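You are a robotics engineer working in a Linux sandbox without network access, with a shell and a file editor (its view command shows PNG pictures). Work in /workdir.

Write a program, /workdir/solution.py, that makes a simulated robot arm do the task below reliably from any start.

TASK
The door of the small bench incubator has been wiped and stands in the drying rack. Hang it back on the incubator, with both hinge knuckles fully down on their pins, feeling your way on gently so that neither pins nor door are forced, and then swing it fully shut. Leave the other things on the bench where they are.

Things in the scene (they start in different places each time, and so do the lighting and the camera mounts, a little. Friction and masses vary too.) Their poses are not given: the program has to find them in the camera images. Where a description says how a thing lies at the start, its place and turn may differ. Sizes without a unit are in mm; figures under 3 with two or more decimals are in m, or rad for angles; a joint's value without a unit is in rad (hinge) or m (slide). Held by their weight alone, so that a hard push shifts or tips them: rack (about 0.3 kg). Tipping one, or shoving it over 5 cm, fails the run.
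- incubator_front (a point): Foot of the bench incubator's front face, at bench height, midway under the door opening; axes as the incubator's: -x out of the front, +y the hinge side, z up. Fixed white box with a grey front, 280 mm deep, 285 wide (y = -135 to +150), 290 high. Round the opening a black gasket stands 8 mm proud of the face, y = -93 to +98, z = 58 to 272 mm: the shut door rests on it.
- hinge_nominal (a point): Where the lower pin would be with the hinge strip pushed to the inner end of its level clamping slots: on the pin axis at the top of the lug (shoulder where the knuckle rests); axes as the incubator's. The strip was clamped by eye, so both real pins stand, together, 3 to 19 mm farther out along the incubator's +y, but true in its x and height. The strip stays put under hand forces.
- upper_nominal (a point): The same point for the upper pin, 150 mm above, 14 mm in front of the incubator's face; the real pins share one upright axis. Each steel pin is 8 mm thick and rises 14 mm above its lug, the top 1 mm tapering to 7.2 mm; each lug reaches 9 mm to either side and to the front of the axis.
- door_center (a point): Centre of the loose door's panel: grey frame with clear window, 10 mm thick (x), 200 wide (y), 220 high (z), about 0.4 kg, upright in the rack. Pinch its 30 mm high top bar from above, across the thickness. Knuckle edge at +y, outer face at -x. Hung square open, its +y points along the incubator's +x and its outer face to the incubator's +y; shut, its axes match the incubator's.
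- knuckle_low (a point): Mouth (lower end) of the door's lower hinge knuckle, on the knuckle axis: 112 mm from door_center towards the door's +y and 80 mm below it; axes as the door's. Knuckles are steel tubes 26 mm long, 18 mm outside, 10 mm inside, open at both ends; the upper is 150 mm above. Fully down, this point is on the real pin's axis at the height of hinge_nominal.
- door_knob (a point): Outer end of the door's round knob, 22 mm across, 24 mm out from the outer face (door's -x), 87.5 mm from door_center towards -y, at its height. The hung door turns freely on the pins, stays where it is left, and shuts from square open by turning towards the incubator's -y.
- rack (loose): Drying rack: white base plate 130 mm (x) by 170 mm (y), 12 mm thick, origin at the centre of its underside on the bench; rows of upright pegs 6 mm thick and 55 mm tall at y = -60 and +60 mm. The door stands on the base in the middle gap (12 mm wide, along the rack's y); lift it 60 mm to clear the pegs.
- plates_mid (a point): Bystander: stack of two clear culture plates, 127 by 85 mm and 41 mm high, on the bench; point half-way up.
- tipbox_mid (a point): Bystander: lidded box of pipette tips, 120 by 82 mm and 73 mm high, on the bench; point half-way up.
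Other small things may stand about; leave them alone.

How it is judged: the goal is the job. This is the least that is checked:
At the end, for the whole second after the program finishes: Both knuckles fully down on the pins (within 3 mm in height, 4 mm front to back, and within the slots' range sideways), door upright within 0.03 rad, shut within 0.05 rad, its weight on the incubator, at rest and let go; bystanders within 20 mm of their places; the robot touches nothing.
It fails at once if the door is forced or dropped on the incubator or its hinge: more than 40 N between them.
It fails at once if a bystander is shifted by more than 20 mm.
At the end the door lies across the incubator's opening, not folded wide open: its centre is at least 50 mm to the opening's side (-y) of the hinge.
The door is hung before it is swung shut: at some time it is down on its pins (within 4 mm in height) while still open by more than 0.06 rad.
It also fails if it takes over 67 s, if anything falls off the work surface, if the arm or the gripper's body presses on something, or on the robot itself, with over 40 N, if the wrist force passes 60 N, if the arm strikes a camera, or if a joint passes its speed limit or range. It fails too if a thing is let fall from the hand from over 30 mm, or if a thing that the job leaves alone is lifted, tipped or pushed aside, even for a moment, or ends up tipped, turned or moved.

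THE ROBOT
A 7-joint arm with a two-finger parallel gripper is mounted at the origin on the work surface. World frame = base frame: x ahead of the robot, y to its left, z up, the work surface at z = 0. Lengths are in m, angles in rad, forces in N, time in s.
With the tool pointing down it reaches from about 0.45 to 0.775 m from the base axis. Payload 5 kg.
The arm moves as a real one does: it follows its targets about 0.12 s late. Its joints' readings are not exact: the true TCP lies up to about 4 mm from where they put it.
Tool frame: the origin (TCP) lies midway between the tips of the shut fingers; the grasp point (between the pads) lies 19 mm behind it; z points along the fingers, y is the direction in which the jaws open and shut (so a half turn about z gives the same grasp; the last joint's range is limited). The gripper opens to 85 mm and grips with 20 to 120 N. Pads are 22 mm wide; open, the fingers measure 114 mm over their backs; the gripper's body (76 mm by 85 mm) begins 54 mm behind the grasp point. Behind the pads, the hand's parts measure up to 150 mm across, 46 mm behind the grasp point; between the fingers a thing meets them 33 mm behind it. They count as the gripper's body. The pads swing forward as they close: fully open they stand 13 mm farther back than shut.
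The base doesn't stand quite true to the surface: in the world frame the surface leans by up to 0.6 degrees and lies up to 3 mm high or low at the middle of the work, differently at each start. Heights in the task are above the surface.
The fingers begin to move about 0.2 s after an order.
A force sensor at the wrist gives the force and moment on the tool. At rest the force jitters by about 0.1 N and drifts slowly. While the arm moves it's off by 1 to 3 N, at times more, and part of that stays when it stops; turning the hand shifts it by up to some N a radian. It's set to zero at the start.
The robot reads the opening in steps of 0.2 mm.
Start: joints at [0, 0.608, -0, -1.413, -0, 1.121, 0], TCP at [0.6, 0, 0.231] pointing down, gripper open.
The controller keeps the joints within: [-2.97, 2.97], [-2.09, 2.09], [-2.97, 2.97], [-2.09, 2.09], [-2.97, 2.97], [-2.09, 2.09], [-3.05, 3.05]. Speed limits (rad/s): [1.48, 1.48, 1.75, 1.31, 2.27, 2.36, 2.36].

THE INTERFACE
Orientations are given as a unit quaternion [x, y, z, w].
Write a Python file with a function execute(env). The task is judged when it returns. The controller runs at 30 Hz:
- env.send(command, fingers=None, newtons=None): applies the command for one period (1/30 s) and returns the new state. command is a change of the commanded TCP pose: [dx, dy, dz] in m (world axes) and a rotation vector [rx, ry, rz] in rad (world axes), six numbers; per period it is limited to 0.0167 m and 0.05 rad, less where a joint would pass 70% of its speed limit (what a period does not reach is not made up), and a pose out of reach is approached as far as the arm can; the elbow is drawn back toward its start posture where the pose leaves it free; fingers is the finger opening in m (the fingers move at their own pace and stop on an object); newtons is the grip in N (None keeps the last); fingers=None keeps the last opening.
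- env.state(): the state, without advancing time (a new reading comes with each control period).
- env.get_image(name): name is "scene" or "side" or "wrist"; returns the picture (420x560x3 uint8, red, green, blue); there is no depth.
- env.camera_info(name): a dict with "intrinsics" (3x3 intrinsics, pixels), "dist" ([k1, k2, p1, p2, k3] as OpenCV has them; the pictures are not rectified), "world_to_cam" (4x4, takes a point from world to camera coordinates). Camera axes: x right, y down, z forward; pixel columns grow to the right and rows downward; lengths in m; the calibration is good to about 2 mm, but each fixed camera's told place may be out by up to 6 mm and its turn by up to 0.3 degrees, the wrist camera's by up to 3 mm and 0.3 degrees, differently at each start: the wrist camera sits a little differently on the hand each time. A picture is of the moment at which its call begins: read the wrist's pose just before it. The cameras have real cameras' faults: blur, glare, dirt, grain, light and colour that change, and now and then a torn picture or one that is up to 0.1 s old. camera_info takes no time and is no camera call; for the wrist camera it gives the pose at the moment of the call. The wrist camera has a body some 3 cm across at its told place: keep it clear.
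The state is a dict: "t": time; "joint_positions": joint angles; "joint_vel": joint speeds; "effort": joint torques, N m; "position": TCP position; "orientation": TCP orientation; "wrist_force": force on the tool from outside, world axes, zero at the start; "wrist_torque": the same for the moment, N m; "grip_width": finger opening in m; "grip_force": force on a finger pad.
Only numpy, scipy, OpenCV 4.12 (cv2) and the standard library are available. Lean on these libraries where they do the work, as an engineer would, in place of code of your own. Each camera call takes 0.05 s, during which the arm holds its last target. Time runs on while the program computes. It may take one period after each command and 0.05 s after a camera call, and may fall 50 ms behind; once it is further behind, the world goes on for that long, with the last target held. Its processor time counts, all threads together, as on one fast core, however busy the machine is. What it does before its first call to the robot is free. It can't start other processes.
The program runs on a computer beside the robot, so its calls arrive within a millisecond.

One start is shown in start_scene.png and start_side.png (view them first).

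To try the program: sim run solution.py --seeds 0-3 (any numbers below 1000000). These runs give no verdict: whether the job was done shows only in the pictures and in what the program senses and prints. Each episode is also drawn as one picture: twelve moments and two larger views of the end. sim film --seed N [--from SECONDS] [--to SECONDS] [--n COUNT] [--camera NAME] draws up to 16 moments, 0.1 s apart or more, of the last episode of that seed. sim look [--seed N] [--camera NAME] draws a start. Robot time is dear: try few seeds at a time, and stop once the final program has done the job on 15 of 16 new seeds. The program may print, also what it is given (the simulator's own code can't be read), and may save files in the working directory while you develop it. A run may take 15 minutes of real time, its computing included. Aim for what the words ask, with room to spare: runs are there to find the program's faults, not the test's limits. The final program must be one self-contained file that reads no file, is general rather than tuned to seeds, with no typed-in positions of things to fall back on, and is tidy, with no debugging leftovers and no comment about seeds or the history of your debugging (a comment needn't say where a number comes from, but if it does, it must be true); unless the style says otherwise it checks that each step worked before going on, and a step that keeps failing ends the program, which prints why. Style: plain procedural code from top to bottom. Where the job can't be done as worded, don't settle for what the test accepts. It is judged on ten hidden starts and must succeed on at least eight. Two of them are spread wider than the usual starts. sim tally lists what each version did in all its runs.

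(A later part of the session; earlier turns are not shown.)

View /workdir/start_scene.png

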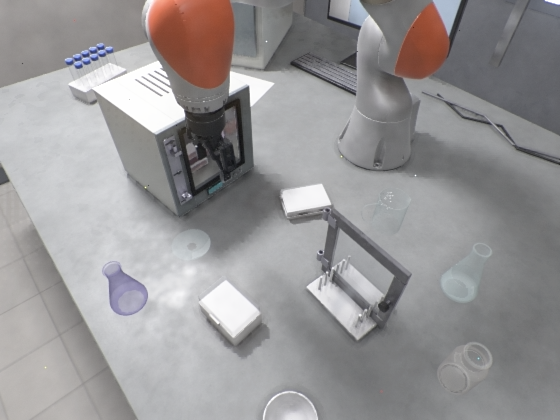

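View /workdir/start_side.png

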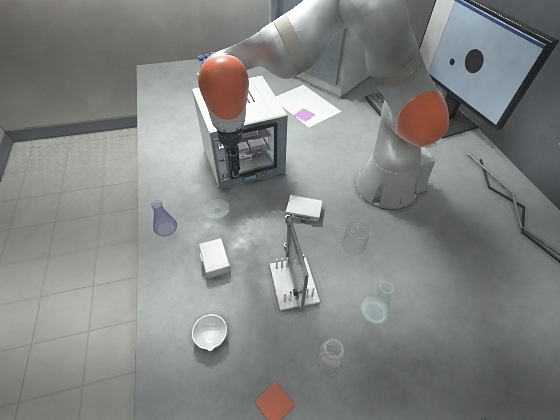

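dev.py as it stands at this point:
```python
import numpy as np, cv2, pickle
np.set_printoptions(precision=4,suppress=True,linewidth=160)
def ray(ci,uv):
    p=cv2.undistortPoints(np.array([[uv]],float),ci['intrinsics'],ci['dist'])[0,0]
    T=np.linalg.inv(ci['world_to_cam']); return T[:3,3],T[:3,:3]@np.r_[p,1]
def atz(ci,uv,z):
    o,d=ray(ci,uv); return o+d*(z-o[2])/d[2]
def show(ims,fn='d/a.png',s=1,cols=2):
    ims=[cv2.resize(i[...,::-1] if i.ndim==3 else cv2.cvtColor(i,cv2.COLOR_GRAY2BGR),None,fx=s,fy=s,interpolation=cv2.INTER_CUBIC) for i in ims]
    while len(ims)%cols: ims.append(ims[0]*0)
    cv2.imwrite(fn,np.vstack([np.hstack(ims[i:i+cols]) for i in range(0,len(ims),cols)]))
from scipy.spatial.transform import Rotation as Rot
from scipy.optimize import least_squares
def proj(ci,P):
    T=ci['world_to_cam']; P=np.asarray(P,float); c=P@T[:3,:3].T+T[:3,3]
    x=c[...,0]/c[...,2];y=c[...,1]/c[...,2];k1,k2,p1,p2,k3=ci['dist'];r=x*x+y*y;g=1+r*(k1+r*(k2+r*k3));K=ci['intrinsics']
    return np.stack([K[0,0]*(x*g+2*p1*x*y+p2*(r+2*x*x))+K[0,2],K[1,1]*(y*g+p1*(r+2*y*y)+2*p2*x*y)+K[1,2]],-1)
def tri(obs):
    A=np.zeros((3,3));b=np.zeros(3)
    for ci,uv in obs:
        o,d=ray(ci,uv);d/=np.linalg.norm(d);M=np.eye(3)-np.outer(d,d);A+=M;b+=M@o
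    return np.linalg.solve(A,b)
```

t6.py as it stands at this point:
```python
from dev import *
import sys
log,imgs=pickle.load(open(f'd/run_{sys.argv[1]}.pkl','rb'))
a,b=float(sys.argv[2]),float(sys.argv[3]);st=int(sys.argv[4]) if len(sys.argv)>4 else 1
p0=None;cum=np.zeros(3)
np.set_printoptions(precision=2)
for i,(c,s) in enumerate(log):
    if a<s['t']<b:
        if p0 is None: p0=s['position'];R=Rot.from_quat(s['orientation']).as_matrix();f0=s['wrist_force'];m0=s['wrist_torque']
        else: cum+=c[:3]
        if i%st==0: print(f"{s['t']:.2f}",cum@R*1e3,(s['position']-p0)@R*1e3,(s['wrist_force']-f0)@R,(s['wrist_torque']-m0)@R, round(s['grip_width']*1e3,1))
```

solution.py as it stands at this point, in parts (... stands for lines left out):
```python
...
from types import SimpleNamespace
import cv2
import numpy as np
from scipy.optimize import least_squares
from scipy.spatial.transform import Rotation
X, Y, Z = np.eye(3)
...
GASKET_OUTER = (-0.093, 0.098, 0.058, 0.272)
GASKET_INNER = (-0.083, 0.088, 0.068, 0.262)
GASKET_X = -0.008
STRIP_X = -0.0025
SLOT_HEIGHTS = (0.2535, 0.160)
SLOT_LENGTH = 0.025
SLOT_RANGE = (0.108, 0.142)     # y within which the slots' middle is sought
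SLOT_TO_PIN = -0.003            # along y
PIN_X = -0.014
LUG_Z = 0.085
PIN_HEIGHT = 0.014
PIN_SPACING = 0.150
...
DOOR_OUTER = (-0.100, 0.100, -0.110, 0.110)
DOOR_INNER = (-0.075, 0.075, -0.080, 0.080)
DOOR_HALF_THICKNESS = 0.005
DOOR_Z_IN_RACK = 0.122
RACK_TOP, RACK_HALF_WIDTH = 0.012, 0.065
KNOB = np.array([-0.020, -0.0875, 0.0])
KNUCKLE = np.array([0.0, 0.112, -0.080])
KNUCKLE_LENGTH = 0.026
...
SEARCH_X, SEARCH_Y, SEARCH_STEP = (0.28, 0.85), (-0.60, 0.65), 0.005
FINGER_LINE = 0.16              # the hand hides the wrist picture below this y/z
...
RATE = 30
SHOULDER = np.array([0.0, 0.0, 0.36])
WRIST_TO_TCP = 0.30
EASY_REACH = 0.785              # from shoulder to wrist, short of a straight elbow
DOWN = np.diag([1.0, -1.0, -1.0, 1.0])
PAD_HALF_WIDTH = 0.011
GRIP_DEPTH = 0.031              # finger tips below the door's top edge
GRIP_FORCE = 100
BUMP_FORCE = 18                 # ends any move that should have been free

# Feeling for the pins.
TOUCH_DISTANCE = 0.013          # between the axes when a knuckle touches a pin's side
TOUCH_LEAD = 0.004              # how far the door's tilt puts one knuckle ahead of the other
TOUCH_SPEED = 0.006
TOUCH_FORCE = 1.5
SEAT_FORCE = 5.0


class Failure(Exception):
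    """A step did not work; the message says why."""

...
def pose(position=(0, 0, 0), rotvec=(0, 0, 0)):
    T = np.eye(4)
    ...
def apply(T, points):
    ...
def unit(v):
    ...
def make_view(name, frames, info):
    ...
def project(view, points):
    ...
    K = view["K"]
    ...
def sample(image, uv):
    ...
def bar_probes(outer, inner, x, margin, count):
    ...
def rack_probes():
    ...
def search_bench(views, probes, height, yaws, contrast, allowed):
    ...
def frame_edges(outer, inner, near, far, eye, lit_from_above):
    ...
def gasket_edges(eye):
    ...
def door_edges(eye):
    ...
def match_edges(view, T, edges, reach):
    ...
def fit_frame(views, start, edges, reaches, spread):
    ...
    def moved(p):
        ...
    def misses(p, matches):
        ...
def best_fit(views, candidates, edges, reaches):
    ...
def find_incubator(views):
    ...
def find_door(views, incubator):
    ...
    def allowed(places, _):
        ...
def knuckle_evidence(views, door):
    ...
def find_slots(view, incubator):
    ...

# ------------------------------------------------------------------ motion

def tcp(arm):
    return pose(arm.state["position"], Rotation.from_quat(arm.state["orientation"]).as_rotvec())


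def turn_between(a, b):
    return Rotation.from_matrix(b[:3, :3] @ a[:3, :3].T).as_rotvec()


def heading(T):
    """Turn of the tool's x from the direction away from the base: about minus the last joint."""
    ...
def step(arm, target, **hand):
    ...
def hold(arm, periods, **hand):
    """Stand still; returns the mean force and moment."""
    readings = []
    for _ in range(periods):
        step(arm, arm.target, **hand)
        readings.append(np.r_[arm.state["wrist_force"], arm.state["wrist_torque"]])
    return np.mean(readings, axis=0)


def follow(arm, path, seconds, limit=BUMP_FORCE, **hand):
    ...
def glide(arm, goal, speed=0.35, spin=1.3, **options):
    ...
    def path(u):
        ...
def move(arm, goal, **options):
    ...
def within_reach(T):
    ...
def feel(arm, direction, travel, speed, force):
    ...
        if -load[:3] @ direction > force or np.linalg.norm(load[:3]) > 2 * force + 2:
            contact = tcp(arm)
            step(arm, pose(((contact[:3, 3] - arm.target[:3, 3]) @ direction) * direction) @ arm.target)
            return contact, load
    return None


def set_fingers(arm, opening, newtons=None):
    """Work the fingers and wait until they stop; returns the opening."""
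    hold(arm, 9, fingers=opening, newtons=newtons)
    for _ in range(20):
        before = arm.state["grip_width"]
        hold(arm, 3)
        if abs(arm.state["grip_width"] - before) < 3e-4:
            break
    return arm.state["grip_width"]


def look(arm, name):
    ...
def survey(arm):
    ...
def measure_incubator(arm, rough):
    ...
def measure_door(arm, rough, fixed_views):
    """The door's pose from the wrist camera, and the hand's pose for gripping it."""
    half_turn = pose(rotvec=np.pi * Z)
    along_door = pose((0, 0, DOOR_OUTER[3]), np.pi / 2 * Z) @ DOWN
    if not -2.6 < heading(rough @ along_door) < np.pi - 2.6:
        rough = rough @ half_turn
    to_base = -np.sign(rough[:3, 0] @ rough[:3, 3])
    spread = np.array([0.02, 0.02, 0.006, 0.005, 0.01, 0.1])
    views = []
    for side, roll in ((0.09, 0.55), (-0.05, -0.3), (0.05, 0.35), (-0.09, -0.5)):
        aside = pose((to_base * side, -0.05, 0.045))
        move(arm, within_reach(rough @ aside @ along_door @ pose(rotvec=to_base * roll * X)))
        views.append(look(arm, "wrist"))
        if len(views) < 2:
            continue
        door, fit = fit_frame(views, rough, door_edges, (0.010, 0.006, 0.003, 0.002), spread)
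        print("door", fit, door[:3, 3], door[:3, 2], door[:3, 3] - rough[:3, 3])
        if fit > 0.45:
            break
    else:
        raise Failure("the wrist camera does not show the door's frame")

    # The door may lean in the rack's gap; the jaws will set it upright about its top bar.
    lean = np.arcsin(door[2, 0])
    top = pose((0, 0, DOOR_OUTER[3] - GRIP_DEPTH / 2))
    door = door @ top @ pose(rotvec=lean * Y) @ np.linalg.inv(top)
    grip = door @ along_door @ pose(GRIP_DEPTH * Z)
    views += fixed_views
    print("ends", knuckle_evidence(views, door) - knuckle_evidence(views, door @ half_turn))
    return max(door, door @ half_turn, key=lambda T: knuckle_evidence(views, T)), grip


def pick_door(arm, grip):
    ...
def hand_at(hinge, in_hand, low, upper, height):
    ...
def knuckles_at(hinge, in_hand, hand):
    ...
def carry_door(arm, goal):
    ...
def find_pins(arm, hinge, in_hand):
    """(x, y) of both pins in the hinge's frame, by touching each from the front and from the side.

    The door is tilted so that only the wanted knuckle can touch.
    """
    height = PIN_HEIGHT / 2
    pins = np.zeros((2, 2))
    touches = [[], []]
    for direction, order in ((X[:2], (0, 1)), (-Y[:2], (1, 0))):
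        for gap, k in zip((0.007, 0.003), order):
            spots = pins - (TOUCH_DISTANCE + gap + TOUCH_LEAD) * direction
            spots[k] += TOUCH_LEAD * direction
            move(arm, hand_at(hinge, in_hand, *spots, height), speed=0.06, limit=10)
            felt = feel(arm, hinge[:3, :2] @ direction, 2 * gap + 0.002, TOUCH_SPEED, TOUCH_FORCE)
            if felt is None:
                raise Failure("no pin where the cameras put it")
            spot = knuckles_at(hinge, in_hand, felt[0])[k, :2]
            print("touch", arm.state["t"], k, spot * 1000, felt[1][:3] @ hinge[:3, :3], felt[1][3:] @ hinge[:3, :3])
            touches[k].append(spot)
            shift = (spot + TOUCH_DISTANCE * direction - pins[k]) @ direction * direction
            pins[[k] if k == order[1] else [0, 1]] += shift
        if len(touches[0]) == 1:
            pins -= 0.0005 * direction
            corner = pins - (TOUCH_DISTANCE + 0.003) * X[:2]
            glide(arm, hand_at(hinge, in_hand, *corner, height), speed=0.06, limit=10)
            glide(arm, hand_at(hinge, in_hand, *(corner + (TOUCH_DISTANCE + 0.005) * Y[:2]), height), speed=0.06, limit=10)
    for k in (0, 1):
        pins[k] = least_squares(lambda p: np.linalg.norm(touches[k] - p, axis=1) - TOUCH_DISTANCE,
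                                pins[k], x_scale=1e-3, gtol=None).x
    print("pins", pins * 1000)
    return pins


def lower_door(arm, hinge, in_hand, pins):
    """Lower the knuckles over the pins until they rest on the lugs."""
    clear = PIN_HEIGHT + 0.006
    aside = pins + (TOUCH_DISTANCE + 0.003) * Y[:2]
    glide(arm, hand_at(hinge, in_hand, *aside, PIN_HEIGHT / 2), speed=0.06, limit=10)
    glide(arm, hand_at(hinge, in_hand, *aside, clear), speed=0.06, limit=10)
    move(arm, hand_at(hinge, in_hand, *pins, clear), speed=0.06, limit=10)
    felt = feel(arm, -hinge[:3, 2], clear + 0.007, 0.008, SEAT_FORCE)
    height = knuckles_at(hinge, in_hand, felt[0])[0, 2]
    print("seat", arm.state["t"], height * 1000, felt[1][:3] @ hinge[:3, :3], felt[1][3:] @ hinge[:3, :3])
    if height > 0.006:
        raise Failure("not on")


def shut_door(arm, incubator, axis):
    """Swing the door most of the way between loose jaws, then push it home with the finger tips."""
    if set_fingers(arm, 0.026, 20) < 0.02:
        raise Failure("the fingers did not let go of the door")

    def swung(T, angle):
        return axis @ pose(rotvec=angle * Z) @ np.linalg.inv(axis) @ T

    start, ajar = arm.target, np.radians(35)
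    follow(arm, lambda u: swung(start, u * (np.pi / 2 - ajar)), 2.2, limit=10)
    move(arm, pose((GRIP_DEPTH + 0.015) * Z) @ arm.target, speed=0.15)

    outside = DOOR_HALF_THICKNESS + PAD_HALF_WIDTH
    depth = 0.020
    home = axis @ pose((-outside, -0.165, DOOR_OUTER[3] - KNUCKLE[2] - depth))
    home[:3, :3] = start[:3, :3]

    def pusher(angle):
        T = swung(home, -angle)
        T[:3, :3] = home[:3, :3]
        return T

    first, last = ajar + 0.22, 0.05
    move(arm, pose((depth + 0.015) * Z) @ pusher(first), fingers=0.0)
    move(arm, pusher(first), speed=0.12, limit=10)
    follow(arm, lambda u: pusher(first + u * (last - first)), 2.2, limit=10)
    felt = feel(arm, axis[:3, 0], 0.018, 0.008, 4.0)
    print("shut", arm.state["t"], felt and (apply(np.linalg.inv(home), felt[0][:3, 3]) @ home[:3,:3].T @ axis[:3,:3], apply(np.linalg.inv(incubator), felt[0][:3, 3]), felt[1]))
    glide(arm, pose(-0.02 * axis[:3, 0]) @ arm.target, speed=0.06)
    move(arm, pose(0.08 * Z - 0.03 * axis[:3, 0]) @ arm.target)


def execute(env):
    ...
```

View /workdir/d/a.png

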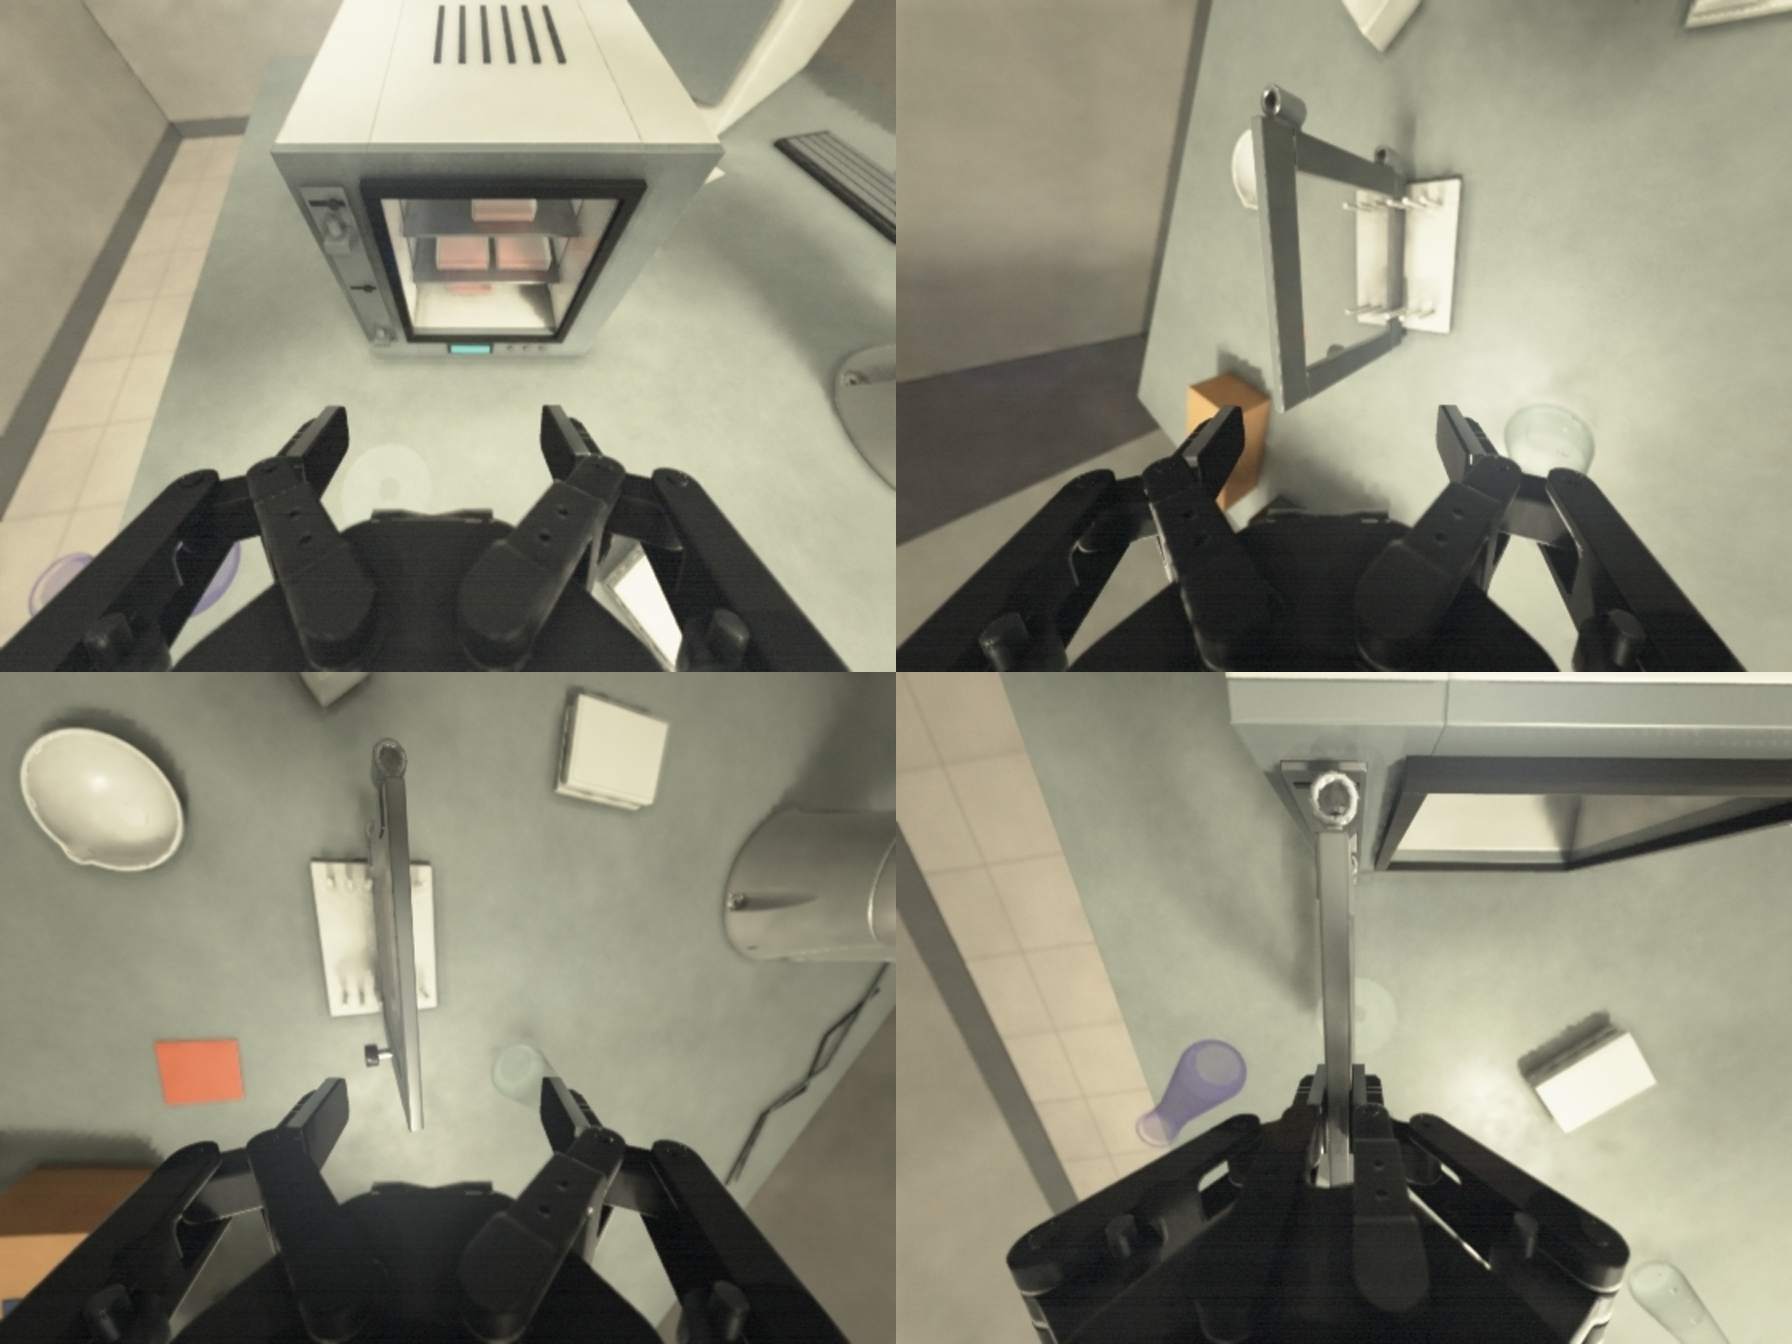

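```bash
cd /workdir; python3 - <<'E'
s=open('solution.py').read()
a=s.index("def feel(");b=s.index("def set_fingers")
s=s[:a]+'''def feel(arm, direction, travel, speed, load_of, limit):
    """Creep along a direction until load_of(change of force and moment) passes the limit.

    Returns the hand's poses and the loads on the way, or None if nothing was met.
    """
    rest = hold(arm, 4)
    start = arm.target
    poses, loads = [], []
    for distance in np.arange(0, travel, speed / RATE):
        step(arm, pose(distance * direction) @ start)
        change = wrench(arm) - rest
        poses.append(tcp(arm))
        loads.append(load_of(change))
        if loads[-1] > limit or np.linalg.norm(change[:3]) > BUMP_FORCE:
            lead = (arm.target[:3, 3] - poses[-1][:3, 3]) @ direction
            step(arm, pose(-lead * direction) @ arm.target)
            return np.array(poses), np.array(loads)
    return None


def press(arm, direction, travel, speed, force):
    """Creep until something pushes back with this force; returns the hand's pose there, or None."""
    felt = feel(arm, direction, travel, speed, lambda change: -change[:3] @ direction, force)
    return felt[0][-1] if felt else None


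def touch(arm, direction, travel):
    """The hand's pose at which the door first met something, or None.

    The moment at the wrist shows a touch far more clearly than the force. The door
    gives in the grip as it builds up, so its rise is traced back to zero.
    """
    felt = feel(arm, direction, travel, TOUCH_SPEED, lambda change: np.linalg.norm(change[3:]), TOUCH_MOMENT)
    if not felt:
        return None
    poses, moments = felt
    way = (poses[:, :3, 3] - poses[-1, :3, 3]) @ direction
    quiet = np.flatnonzero(moments < 0.2 * TOUCH_MOMENT)
    first = min(quiet[-1] + 1, len(way) - 2) if len(quiet) else 0
    onset = np.polyfit(moments[first:], way[first:], 1)[1]
    print("  rise", moments[-7:], way[-7:] * 1000, onset * 1000)
    glide(arm, pose(-0.0015 * direction) @ arm.target, limit=10)
    return pose(np.clip(onset, -0.0015, 0) * direction) @ poses[-1]


'''+s[b:]
s=s.replace('''def turn_between''','''def wrench(arm):
    return np.r_[arm.state["wrist_force"], arm.state["wrist_torque"]]


def turn_between''')
s=s.replace('readings.append(np.r_[arm.state["wrist_force"], arm.state["wrist_torque"]])','readings.append(wrench(arm))')
s=s.replace("TOUCH_FORCE = 1.5","TOUCH_MOMENT = 0.3")
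s=s.replace('''felt = feel(arm, hinge[:3, :2] @ direction, 2 * gap + 0.002, TOUCH_SPEED, TOUCH_FORCE)''','''felt = touch(arm, hinge[:3, :2] @ direction, 2 * gap + 0.003)''')
s=s.replace("knuckles_at(hinge, in_hand, felt[0])[k, :2]","knuckles_at(hinge, in_hand, felt)[k, :2]")
s=s.replace(', spot * 1000, felt[1][:3] @ hinge[:3, :3], felt[1][3:] @ hinge[:3, :3])',', spot * 1000)')
s=s.replace("felt = feel(arm, -hinge[:3, 2], clear + 0.007, 0.008, SEAT_FORCE)","felt = press(arm, -hinge[:3, 2], clear + 0.008, 0.008, SEAT_FORCE)")
s=s.replace("knuckles_at(hinge, in_hand, felt[0])[0, 2]","knuckles_at(hinge, in_hand, felt)[0, 2]")
s=s.replace(', height * 1000, felt[1][:3] @ hinge[:3, :3], felt[1][3:] @ hinge[:3, :3])',', height * 1000)')
s=s.replace("felt = feel(arm, axis[:3, 0], 0.018, 0.008, 4.0)","felt = press(arm, axis[:3, 0], 0.018, 0.008, 4.0)")
a=s.index('    print("shut"');b=s.index("\n",a)
s=s[:a]+'    print("shut", arm.state["t"], felt is not None and (apply(np.linalg.inv(axis), felt[:3, 3]), apply(np.linalg.inv(incubator), felt[:3, 3])))'+s[b:]
s=s.replace("((0.09, 0.55), (-0.05, -0.3), (0.05, 0.35), (-0.09, -0.5))","((0.09, 0.55), (-0.08, -0.45), (0.05, 0.35), (0.13, 0.7))")
open('solution.py','w').write(s)
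E
cat solution.py wrap.txt > devrun.py; sim run devrun.py --seeds 0-1
```

```text
seed 0: ran (44.88 s, 1.22 s of it while the program computed)
  peaks (forces smoothed over 0.04 s; joint_speed as a share of its limit): {'wrist_N': 5.66, 'joint_speed': 0.7}
  printed:
    survey 0.7317708333333334 0.5130208333333334
    incubator 0.953125 0.12637500000000002 0.2928778529167172 [ 0.5459 -0.183  -0.0016] [ 0.0008 -0.0036  1.    ] [ 0.0022 -0.0027 -0.0032]
    door 0.4956521739130435 [0.5156 0.4347 0.1245] [-0.0041 -0.0021  1.    ] [0.0001 0.0022 0.0008]
    ends 1.5694814
    grip 0.008424 [-0.1431 -0.0113  4.0231 -0.0143  0.0362 -0.0296]
    weight 3.7422513701539537
      rise [0.018  0.0114 0.0091 0.0231 0.0945 0.2083 0.3075] [-1.145  -0.9503 -0.7478 -0.5506 -0.349  -0.1665  0.    ] -0.5049770136194859
    touch 21.85 0 [-11.813   -0.0879]
      rise [0.0077 0.0086 0.0071 0.0142 0.0061 0.0403 0.447 ] [-1.1487 -0.9526 -0.7599 -0.5564 -0.3525 -0.1573  0.    ] -0.17285297060773602
    touch 23.3833 1 [-12.4697  -0.0629]
      rise [0.0068 0.0289 0.0292 0.023  0.1522 0.2844 0.3929] [-1.1244 -0.9242 -0.7227 -0.5187 -0.3275 -0.1658  0.    ] -0.5391850577423927
    touch 26.7833 1 [ 0.0253 11.7794]
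      rise [0.0169 0.0186 0.0185 0.1419 0.2217 0.2873 0.3677] [-1.1126 -0.9129 -0.7147 -0.5271 -0.351  -0.1794  0.    ] -0.8643143074604356
    touch 28.6833 0 [ 0.6614 11.1253]
    pins [[ 1.0645 -1.8685]
     [ 0.4793 -1.2126]]
    seat 32.5833 0.807663453937929
    shut 41.9167 (array([-0.0142, -0.164 ,  0.17  ]), array([-0.0279, -0.0417,  0.2563]))
    The door is hung and shut.
    log 0.2792
seed 1: ran (9.59 s, 1.09 s of it while the program computed)
  peaks (forces smoothed over 0.04 s; joint_speed as a share of its limit): {'wrist_N': 3.0, 'joint_speed': 0.64}
  printed:
    survey 0.8984375 0.6666666666666666
    incubator 0.921875 0.11812500000000001 0.264089619119962 [ 0.5044 -0.1136 -0.0018] [ 0.0048 -0.0011  1.    ] [-0.0007  0.0007  0.0013]
    Stopped: a pose is out of the arm's reach.
    log 0.2556
seed 0 drawn, picture: /workdir/pics/film_17_0.png
seed 1 drawn, picture: /workdir/pics/film_17_1.png
2 run
```

View /workdir/pics/film_17_0.png

```bash
cd /workdir; python3 -c "
from dev import *
log,imgs=pickle.load(open('d/run_0.2556.pkl','rb'))
for c,s in log[-150::6]: print(round(s['t'],2),c[:3]*1e3,s['position'],s['joint_positions'])
"; python3 t6.py 0.2792 29.8 44 4
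```

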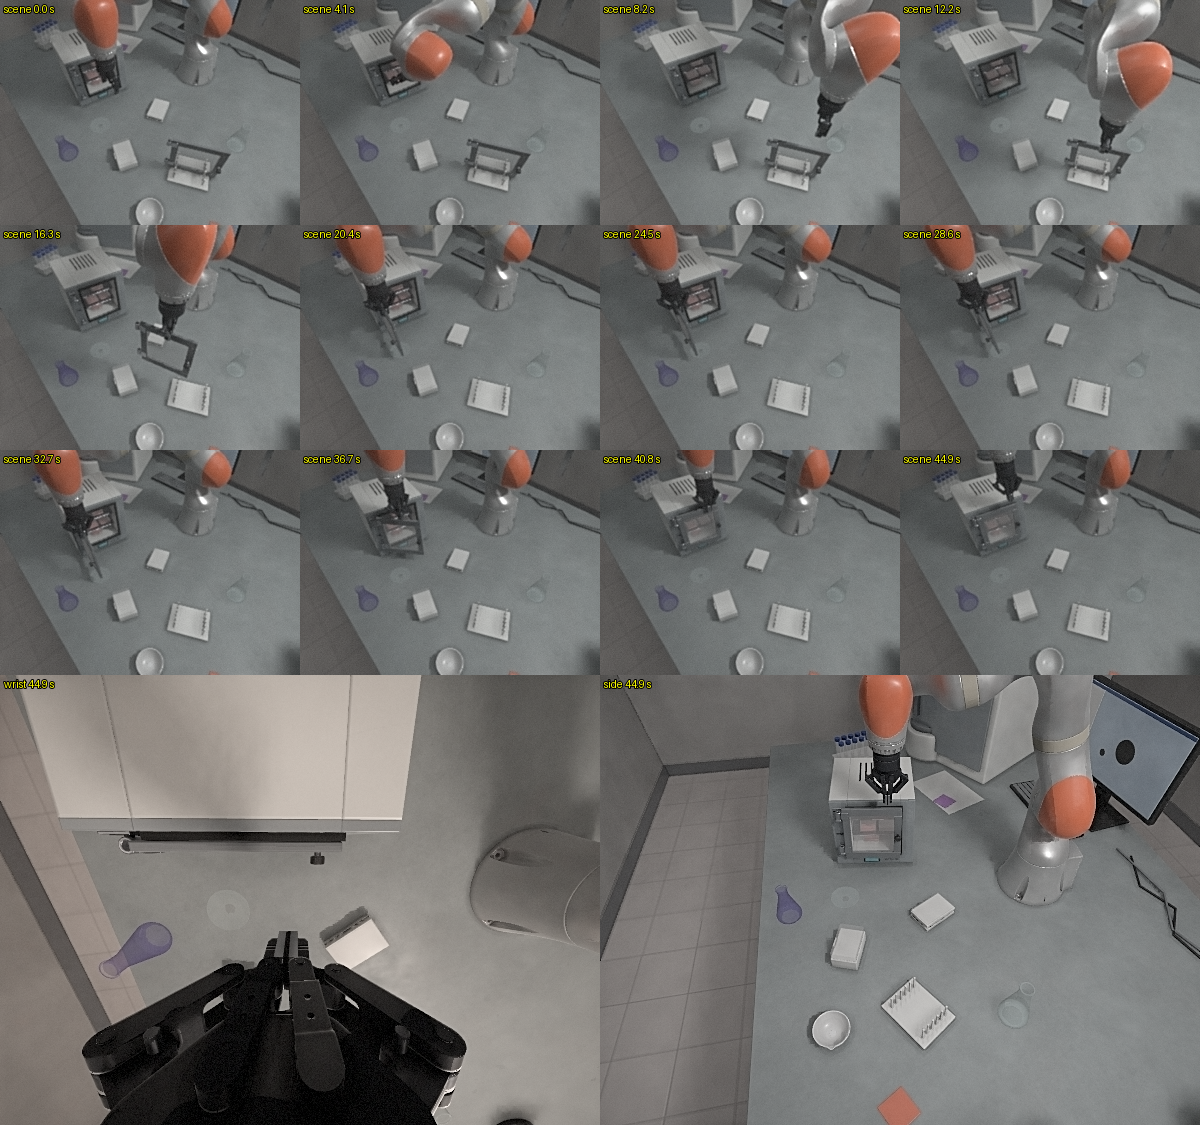

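```text
1.63 [0. 0. 0.] [0.55   0.     0.4312] [ 0.1199  0.3705 -0.1737 -1.2578  0.0627  1.5185  1.1536]
3.23 [-0.3555  0.536  -2.4203] [0.5499 0.0001 0.4308] [ 0.1123  0.3692 -0.1602 -1.2598  0.0552  1.5161  1.1606]
3.42 [-0.9635  1.4528 -6.56  ] [0.5476 0.0034 0.414 ] [ 0.161   0.3556 -0.1588 -1.3226 -0.0205  1.4504  1.2376]
3.62 [-1.2241  1.8457 -8.3342] [0.5416 0.012  0.3747] [ 0.2864  0.3526 -0.1704 -1.4489 -0.1977  1.3296  1.4447]
3.83 [-1.1373  1.7148 -7.7428] [0.5343 0.0229 0.3257] [ 0.4461  0.408  -0.2005 -1.5629 -0.4098  1.2458  1.7383]
4.03 [-0.703   1.0599 -4.7859] [0.5278 0.0331 0.2813] [ 0.5844  0.5168 -0.2416 -1.6185 -0.5655  1.2309  2.0035]
4.22 [0. 0. 0.] [0.5241 0.0391 0.2556] [ 0.6591  0.604  -0.2708 -1.6281 -0.6304  1.2436  2.1445]
4.42 [0. 0. 0.] [0.5236 0.0398 0.252 ] [ 0.6729  0.6188 -0.2798 -1.6281 -0.637   1.2456  2.1644]
4.78 [-2.2142  2.8595  0.2896] [0.5226 0.041  0.2519] [ 0.6781  0.615  -0.2836 -1.6329 -0.6338  1.2406  2.1652]
4.97 [-4.996   6.4521  0.6535] [0.5085 0.0595 0.2537] [ 0.6997  0.5469 -0.2678 -1.696  -0.6172  1.1869  2.1839]
5.17 [-6.4939  8.3865  0.8494] [0.4788 0.0982 0.2577] [ 0.7381  0.4099 -0.2305 -1.8201 -0.5861  1.0734  2.2235]
5.38 [-6.7079  8.6629  0.8774] [0.4405 0.1481 0.2626] [ 0.7822  0.2481 -0.1822 -1.9682 -0.5511  0.9179  2.2766]
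5.58 [-5.638   7.2811  0.7374] [0.4065 0.2035 0.2713] [ 0.8246  0.117  -0.1338 -2.0817 -0.5129  0.76    2.3259]
5.78 [-3.2841  4.2412  0.4296] [0.3931 0.2631 0.2895] [ 0.8558  0.066  -0.0937 -2.0928 -0.4559  0.6596  2.3365]
5.97 [0. 0. 0.] [0.3858 0.297  0.3007] [ 0.8739  0.0485 -0.0726 -2.0933 -0.4286  0.5999  2.3452]
6.17 [0. 0. 0.] [0.3846 0.3021 0.3024] [ 0.8767  0.0464 -0.0696 -2.0934 -0.4248  0.5903  2.347 ]
6.38 [-1.942  -1.8166 -1.4338] [0.3845 0.3024 0.3025] [ 0.8769  0.0462 -0.0694 -2.0934 -0.4249  0.59    2.3475]
6.58 [-3.0918 -2.8922 -2.2827] [0.3836 0.3029 0.3029] [ 0.8789  0.0452 -0.0681 -2.0934 -0.4276  0.5924  2.3523]
6.78 [-1.482  -1.3864 -1.0942] [0.3823 0.3036 0.3035] [ 0.882   0.0436 -0.066  -2.0934 -0.4317  0.5961  2.3598]
6.97 [-1.3737 -1.4499 -1.1459] [0.3817 0.304  0.3038] [ 0.8835  0.0428 -0.0651 -2.0934 -0.4336  0.5978  2.3633]
7.17 [-2.8657 -3.0248 -2.3905] [0.3816 0.304  0.3039] [ 0.8838  0.0427 -0.0649 -2.0934 -0.4342  0.5983  2.3642]
7.38 [-1.8    -1.8999 -1.5015] [0.3814 0.3041 0.304 ] [ 0.8843  0.0425 -0.0645 -2.0934 -0.4349  0.599   2.3655]
7.58 [-0.8609 -0.9323 -0.7373] [0.3812 0.3042 0.304 ] [ 0.8846  0.0424 -0.0644 -2.0934 -0.4354  0.5993  2.3662]
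7.78 [-2.7455 -2.9731 -2.3514] [0.3813 0.3041 0.304 ] [ 0.8845  0.0424 -0.0644 -2.0934 -0.4353  0.5993  2.3661]
7.97 [-2.1173 -2.2929 -1.8134] [0.3813 0.3041 0.304 ] [ 0.8844  0.0425 -0.0645 -2.0934 -0.4351  0.5991  2.3658]
29.82 [0. 0. 0.] [0. 0. 0.] [0. 0. 0.] [0. 0. 0.] 8.4
29.95 [0. 0. 0.] [-0.01  0.62  0.09] [ 0.67 -0.34  0.46] [ 0.   -0.   -0.01] 8.4
30.08 [-0.   -0.    0.27] [0.01 0.69 0.12] [ 0.78 -0.52  0.19] [ 0.   -0.   -0.01] 8.4
30.22 [-0.01 -0.01  1.33] [0.   0.69 0.67] [ 0.95 -0.49  0.03] [ 0.02 -0.02 -0.  ] 8.4
30.35 [-0.01 -0.01  2.4 ] [-0.    0.69  1.68] [ 0.66 -0.73  0.69] [ 0.01  0.01 -0.01] 8.4
30.48 [-0.01 -0.02  3.47] [-0.01  0.69  2.74] [ 0.81 -0.56  0.11] [0.02 0.01 0.  ] 8.4
30.62 [-0.02 -0.02  4.53] [-0.01  0.69  3.81] [ 0.96 -0.24  0.06] [ 0.02 -0.   -0.01] 8.4
30.75 [-0.02 -0.02  5.6 ] [-0.02  0.68  4.87] [0.55 0.14 0.05] [ 0.01  0.03 -0.01] 8.4
30.88 [-0.03 -0.03  6.67] [-0.02  0.68  5.94] [ 0.86 -0.32 -0.13] [ 0.01  0.01 -0.01] 8.4
31.02 [-0.03 -0.03  7.73] [-0.03  0.67  7.  ] [ 0.79 -0.3   0.09] [ 0.02  0.01 -0.  ] 8.4
31.15 [-0.03 -0.04  8.8 ] [-0.03  0.67  8.06] [ 0.86 -0.38  0.02] [ 0.02  0.01 -0.01] 8.4
31.28 [-0.04 -0.04  9.87] [-0.03  0.66  9.13] [ 0.3  -0.42  0.43] [0.02 0.01 0.01] 8.4
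31.42 [-0.04 -0.05 10.93] [-0.04  0.66 10.2 ] [ 1.06 -0.55  0.1 ] [ 0.01  0.01 -0.01] 8.4
31.55 [-0.05 -0.05 12.  ] [-0.04  0.66 11.27] [ 0.82 -0.49 -0.2 ] [ 0.   -0.   -0.01] 8.4
31.68 [-0.05 -0.06 13.07] [-0.05  0.65 12.33] [ 0.6  -0.42 -0.01] [ 0.01  0.   -0.02] 8.4
31.82 [-0.06 -0.06 14.13] [-0.05  0.65 13.4 ] [ 0.64 -0.8  -0.15] [ 0.02 -0.   -0.  ] 8.4
31.95 [-0.06 -0.07 15.2 ] [-0.06  0.64 14.47] [ 0.78 -0.01  0.21] [ 0.02  0.01 -0.01] 8.4
32.08 [-0.06 -0.07 16.27] [-0.06  0.64 15.54] [ 0.66 -0.46  0.05] [ 0.03 -0.   -0.01] 8.4
32.22 [-0.07 -0.08 17.33] [-0.05  0.64 16.6 ] [ 0.85 -0.51  0.12] [ 0.01 -0.   -0.01] 8.4
32.35 [-0.07 -0.08 18.4 ] [-0.08  0.63 17.67] [ 0.88 -0.07  0.41] [ 0.02 -0.   -0.01] 8.4
32.48 [-0.08 -0.09 19.47] [-0.08  0.61 18.71] [ 0.11 -0.34 -2.14] [0.   0.1  0.02] 8.4
32.62 [-0.07 -0.09 19.19] [-0.26  0.48 19.19] [-1.12 -0.03 -7.95] [-0.17  0.02  0.07] 8.4
32.75 [-0.07 -0.09 19.19] [-0.18  0.52 19.07] [-0.4  -0.17 -5.21] [-0.09  0.1   0.01] 8.4
32.88 [-0.07 -0.09 19.19] [-0.08  0.53 19.12] [ 1.03 -0.47 -3.61] [-0.    0.03  0.01] 21.7
33.02 [-0.07 -0.09 19.19] [-0.08  0.53 19.11] [ 0.96 -0.1  -3.45] [ 0.03  0.03 -0.  ] 26.1
33.15 [-0.07  0.2  19.19] [-0.08  0.54 19.12] [ 0.83 -0.67 -3.53] [0.   0.02 0.  ] 26.1
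33.28 [-0.05  2.42 19.19] [-0.08  1.35 19.14] [-0.12 -1.1  -3.36] [ 0.03  0.01 -0.  ] 26.1
33.42 [ 0.13  6.56 19.19] [-0.01  4.   19.15] [ 1.18 -0.5  -3.47] [ 0.02  0.04 -0.  ] 26.1
33.55 [ 0.62 12.33 19.19] [ 0.24  8.43 19.13] [ 1.64 -0.83 -3.61] [0.12 0.08 0.01] 26.1
33.68 [ 1.65 19.42 19.2 ] [ 0.86 14.47 19.14] [ 0.58 -1.59 -4.27] [0.04 0.04 0.01] 26.1
33.82 [ 3.39 27.47 19.2 ] [ 2.04 21.72 19.13] [ 0.65 -3.14 -4.32] [ 0.04  0.01 -0.  ] 26.1
33.95 [ 5.97 36.11 19.2 ] [ 3.96 29.88 19.12] [ 0.66 -1.03 -4.76] [ 0.03 -0.01  0.  ] 26.1
34.08 [ 9.43 44.98 19.21] [ 6.72 38.54 19.12] [ 0.86 -0.75 -4.82] [ 0.03 -0.03 -0.  ] 26.1
34.22 [13.75 53.71 19.21] [10.37 47.35 19.12] [ 0.3   0.15 -2.86] [ 0.05 -0.03 -0.01] 26.1
34.35 [18.76 61.97 19.22] [14.84 55.96 19.11] [-0.29 -1.29 -3.79] [ 0.09 -0.06  0.01] 26.1
34.48 [24.25 69.49 19.22] [19.93 64.05 19.1 ] [-0.15 -0.67 -2.95] [ 0.01 -0.    0.01] 26.1
34.62 [29.9  76.06 19.22] [25.45 71.38 19.12] [ 0.33  0.93 -3.7 ] [ 0.02 -0.04 -0.01] 26.1
34.75 [35.36 81.53 19.23] [31.05 77.72 19.13] [-0.63 -0.58 -4.65] [ 0.02 -0.03 -0.01] 26.1
34.88 [40.24 85.84 19.23] [36.36 82.96 19.14] [-2.13  0.47 -4.14] [ 0.01 -0.03 -0.  ] 26.1
35.02 [44.16 88.96 19.23] [41.03 87.03 19.14] [-0.32 -0.26 -1.58] [-0.   -0.02 -0.01] 26.1
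35.15 [46.75 90.86 19.23] [44.67 89.86 19.12] [ 0.97 -0.82 -3.23] [ 0.01 -0.03 -0.01] 26.1
35.28 [47.68 91.52 19.23] [46.91 91.55 19.15] [-0.26  0.62 -3.81] [-0.    0.   -0.01] 26.1
35.42 [47.68 91.56 12.05] [47.59 92.15 17.76] [-0.1   0.1  -1.77] [ 0.01 -0.02  0.01] 26.1
35.55 [47.69 91.65 -3.77] [47.68 92.27  8.19] [ 0.46 -0.76 -2.96] [ 0.01 -0.02 -0.  ] 26.1
35.68 [ 47.7   91.74 -19.58] [47.71 92.25 -7.38] [-0.1  -0.44 -3.2 ] [-0.02 -0.01 -0.02] 26.1
35.82 [ 47.7   91.78 -26.77] [ 47.72  92.24 -21.11] [-1.03 -0.42 -3.55] [-0.01 -0.01 -0.01] 26.1
35.95 [ 47.7   91.78 -26.77] [ 47.71  92.3  -26.14] [-0.78 -0.07 -3.89] [-0. -0. -0.] 26.1
36.08 [ 47.02  91.86 -26.76] [ 47.67  92.39 -26.76] [-0.29 -0.02 -3.75] [ 0.01 -0.03  0.  ] 26.1
36.22 [ 42.05  92.42 -26.76] [ 45.89  92.61 -26.81] [ 1.24  0.69 -2.84] [ 0.02  0.01 -0.  ] 26.1
36.35 [ 33.41  93.39 -26.75] [ 40.12  93.26 -26.81] [ 2.53  1.02 -3.36] [0.   0.03 0.  ] 7.6
36.48 [ 22.41  94.63 -26.73] [ 31.02  94.28 -26.79] [ 0.37 -1.45 -3.1 ] [0.01 0.   0.  ] 0.0
36.62 [ 10.42  95.98 -26.72] [ 19.85  95.52 -26.78] [-0.97 -0.11 -3.52] [ 0.01  0.   -0.01] 0.0
36.75 [ -1.24  97.3  -26.7 ] [  7.98  96.85 -26.77] [-0.19  0.64 -2.62] [0.03 0.01 0.  ] 0.0
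36.88 [-11.23  98.42 -26.69] [ -3.3   98.12 -26.76] [ 0.41  0.72 -3.48] [ 0.02 -0.01 -0.01] 0.0
37.02 [-18.2   99.21 -26.68] [-12.62  99.18 -26.75] [ 0.38 -2.45 -3.74] [0.01 0.01 0.01] 0.0
37.15 [-20.83  99.5  -26.68] [-18.67  99.87 -26.75] [ 0.54  0.45 -3.54] [ 0.02  0.01 -0.  ] 0.0
37.28 [-20.83  99.5  -26.68] [-20.64 100.1  -26.75] [ 0.94 -0.57 -2.99] [0.03 0.02 0.  ] 0.0
37.42 [-20.83  99.5  -26.68] [-20.8  100.12 -26.75] [ 0.95 -0.46 -3.37] [0.03 0.04 0.  ] 0.0
37.55 [-20.83  99.49 -24.74] [-20.82 100.1  -26.65] [ 1.42 -0.66 -3.51] [0.01 0.04 0.01] 0.0
37.68 [-20.83  99.42 -12.9 ] [-20.83 100.03 -21.84] [ 1.01 -0.15 -4.39] [-0.01  0.03  0.01] 0.0
37.82 [-20.84  99.34   1.38] [-20.84  99.93  -9.61] [ 0.72  0.13 -3.33] [ 0.02  0.02 -0.01] 0.0
37.95 [-20.84  99.3    8.32] [-20.84  99.98   2.81] [ 1.13 -1.42 -3.37] [0.02 0.02 0.  ] 0.0
38.08 [-20.84  99.3    8.32] [-20.84 100.     7.59] [ 0.93 -0.27 -3.45] [ 0.    0.04 -0.  ] 0.0
38.22 [-20.63  99.58   8.32] [-20.83  99.95   8.18] [ 1.2  -0.62 -3.43] [ 0.02  0.03 -0.01] 0.0
38.35 [-19.01 101.7    8.32] [-20.26 100.7    8.25] [ 0.68 -0.82 -3.72] [0.05 0.03 0.  ] 0.0
38.48 [-15.88 105.59   8.32] [-18.32 103.25   8.29] [ 0.18 -0.62 -3.62] [ 0.02  0.02 -0.01] 0.0
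38.62 [-11.31 110.88   8.33] [-14.88 107.38   8.26] [ 0.65 -0.12 -3.07] [0.01 0.02 0.02] 0.0
38.75 [ -5.37 117.14   8.33] [-10.02 112.84   8.26] [-0.13 -0.92 -2.84] [ 0.03  0.02 -0.01] 0.0
38.88 [  1.86 123.94   8.33] [ -3.81 119.16   8.24] [ 1.29  0.3  -3.43] [0.03 0.02 0.  ] 0.0
39.02 [ 10.23 130.88   8.34] [  3.66 125.98   8.25] [ 0.46 -0.92 -3.04] [0.01 0.03 0.01] 0.0
39.15 [ 19.55 137.59   8.34] [ 12.22 132.85   8.26] [-0.05 -0.18 -2.9 ] [ 0.03  0.01 -0.  ] 0.0
39.28 [ 29.53 143.78   8.35] [ 21.66 139.43   8.26] [ 0.85 -0.16 -3.23] [ 0.01  0.01 -0.  ] 0.0
39.42 [ 39.84 149.2    8.35] [ 31.7  145.45   8.26] [ 1.39  0.29 -3.77] [ 0.01  0.01 -0.01] 0.0
39.55 [ 50.11 153.73   8.35] [ 41.99 150.67   8.26] [ 0.68 -0.47 -2.33] [ 0.03  0.01 -0.01] 0.0
39.68 [ 59.92 157.3    8.36] [ 52.14 155.01   8.27] [ 0.13 -0.91 -3.94] [-0.    0.02  0.01] 0.0
39.82 [ 68.85 159.97   8.36] [ 61.76 158.39   8.27] [ 1.98  1.13 -3.14] [ 0.02  0.03 -0.01] 0.0
39.95 [ 76.48 161.82   8.36] [ 70.39 160.9    8.27] [ 0.68 -0.29 -3.09] [0.02 0.02 0.  ] 0.0
40.08 [ 82.4  163.     8.36] [ 77.65 162.63   8.28] [ 1.23  0.1  -2.76] [ 0.05 -0.02  0.01] -0.0
40.22 [ 86.23 163.64   8.36] [ 83.08 163.71   8.29] [ 0.78 -0.19 -3.79] [ 0.04  0.02 -0.02] 0.0
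40.35 [ 87.58 163.85   8.36] [ 86.43 164.28   8.28] [ 1.01 -0.67 -3.23] [ 0.01  0.05 -0.  ] 0.0
40.48 [ 87.58 163.85   8.36] [ 87.44 164.44   8.29] [ 0.85 -0.46 -3.58] [0.02 0.02 0.  ] 0.0
40.62 [ 88.38 163.85   8.36] [ 87.72 164.46   8.29] [ 0.22 -0.4  -3.26] [ 0.01 -0.01 -0.01] 0.0
40.75 [ 89.45 163.85   8.36] [ 88.61 164.48   8.29] [ 0.78 -0.31 -3.51] [-0.01 -0.01 -0.01] 0.0
40.88 [ 90.51 163.85   8.36] [ 89.66 164.47   8.29] [ 0.53 -0.06 -3.49] [-0.    0.   -0.01] 0.0
41.02 [ 91.58 163.85   8.36] [ 90.73 164.47   8.29] [ 0.71 -0.32 -3.33] [-0.01 -0.01  0.  ] 0.0
41.15 [ 92.65 163.85   8.36] [ 91.79 164.47   8.29] [ 0.55 -0.03 -3.58] [0.   0.01 0.02] 0.0
41.28 [ 93.71 163.85   8.36] [ 92.86 164.47   8.29] [ 0.7  -0.71 -3.03] [-0.    0.01  0.  ] 0.0
41.42 [ 94.78 163.85   8.36] [ 93.93 164.47   8.29] [ 0.66 -0.7  -2.91] [ 0. -0. -0.] 0.0
41.55 [ 95.85 163.85   8.36] [ 95.   164.47   8.29] [ 0.6  -0.14 -3.42] [-0.   -0.   -0.01] 0.0
41.68 [ 96.91 163.85   8.36] [ 96.05 164.47   8.29] [ 0.68 -0.08 -3.04] [-0.   -0.01 -0.  ] 0.0
41.82 [ 97.98 163.85   8.36] [ 97.13 164.47   8.3 ] [ 0.9  -0.08 -3.02] [ 0.02  0.01 -0.  ] 0.0
41.95 [ 97.4  163.85   8.36] [ 97.63 164.48   8.3 ] [-3.68 -0.4  -3.77] [-0.01 -0.97  0.01] 0.0
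42.08 [ 92.98 163.85   8.36] [ 96.39 164.46   8.29] [ 1.28 -0.79 -3.21] [ 0.    0.05 -0.01] 0.0
42.22 [ 85.76 163.85   8.36] [ 91.29 164.47   8.3 ] [ 0.21 -1.55 -3.91] [ 0.02  0.05 -0.  ] 0.0
42.35 [ 79.47 163.85   8.36] [ 84.36 164.46   8.29] [ 1.07 -1.06 -2.77] [ 0.01  0.01 -0.01] 0.0
42.48 [ 77.44 163.85   7.88] [ 79.17 164.47   8.28] [ 1.18 -0.54 -3.05] [0.03 0.01 0.01] 0.0
42.62 [ 73.68 163.91  -2.16] [ 76.73 164.59   5.48] [ 1.2  -0.79 -2.46] [0.01 0.05 0.  ] 0.0
42.75 [ 66.68 164.02 -20.85] [ 72.06 164.62  -6.58] [ 1.02 -0.24 -1.78] [ 0.01  0.04 -0.  ] 0.0
42.88 [ 58.6  164.14 -42.43] [ 64.9  164.6  -25.68] [-0.05 -0.4  -2.12] [0.02 0.03 0.  ] 0.0
43.02 [ 51.6  164.25 -61.12] [ 57.12 164.63 -46.43] [ 0.56 -0.5  -4.19] [ 0.01  0.01 -0.01] 0.0
43.15 [ 47.84 164.31 -71.16] [ 50.88 164.72 -63.1 ] [-0.23 -0.83 -3.86] [ 0.01  0.02 -0.01] 0.0
43.28 [ 47.66 164.31 -71.64] [ 48.12 164.8  -70.48] [ 1.32 -0.32 -4.35] [ 0.01 -0.   -0.  ] 0.0
```

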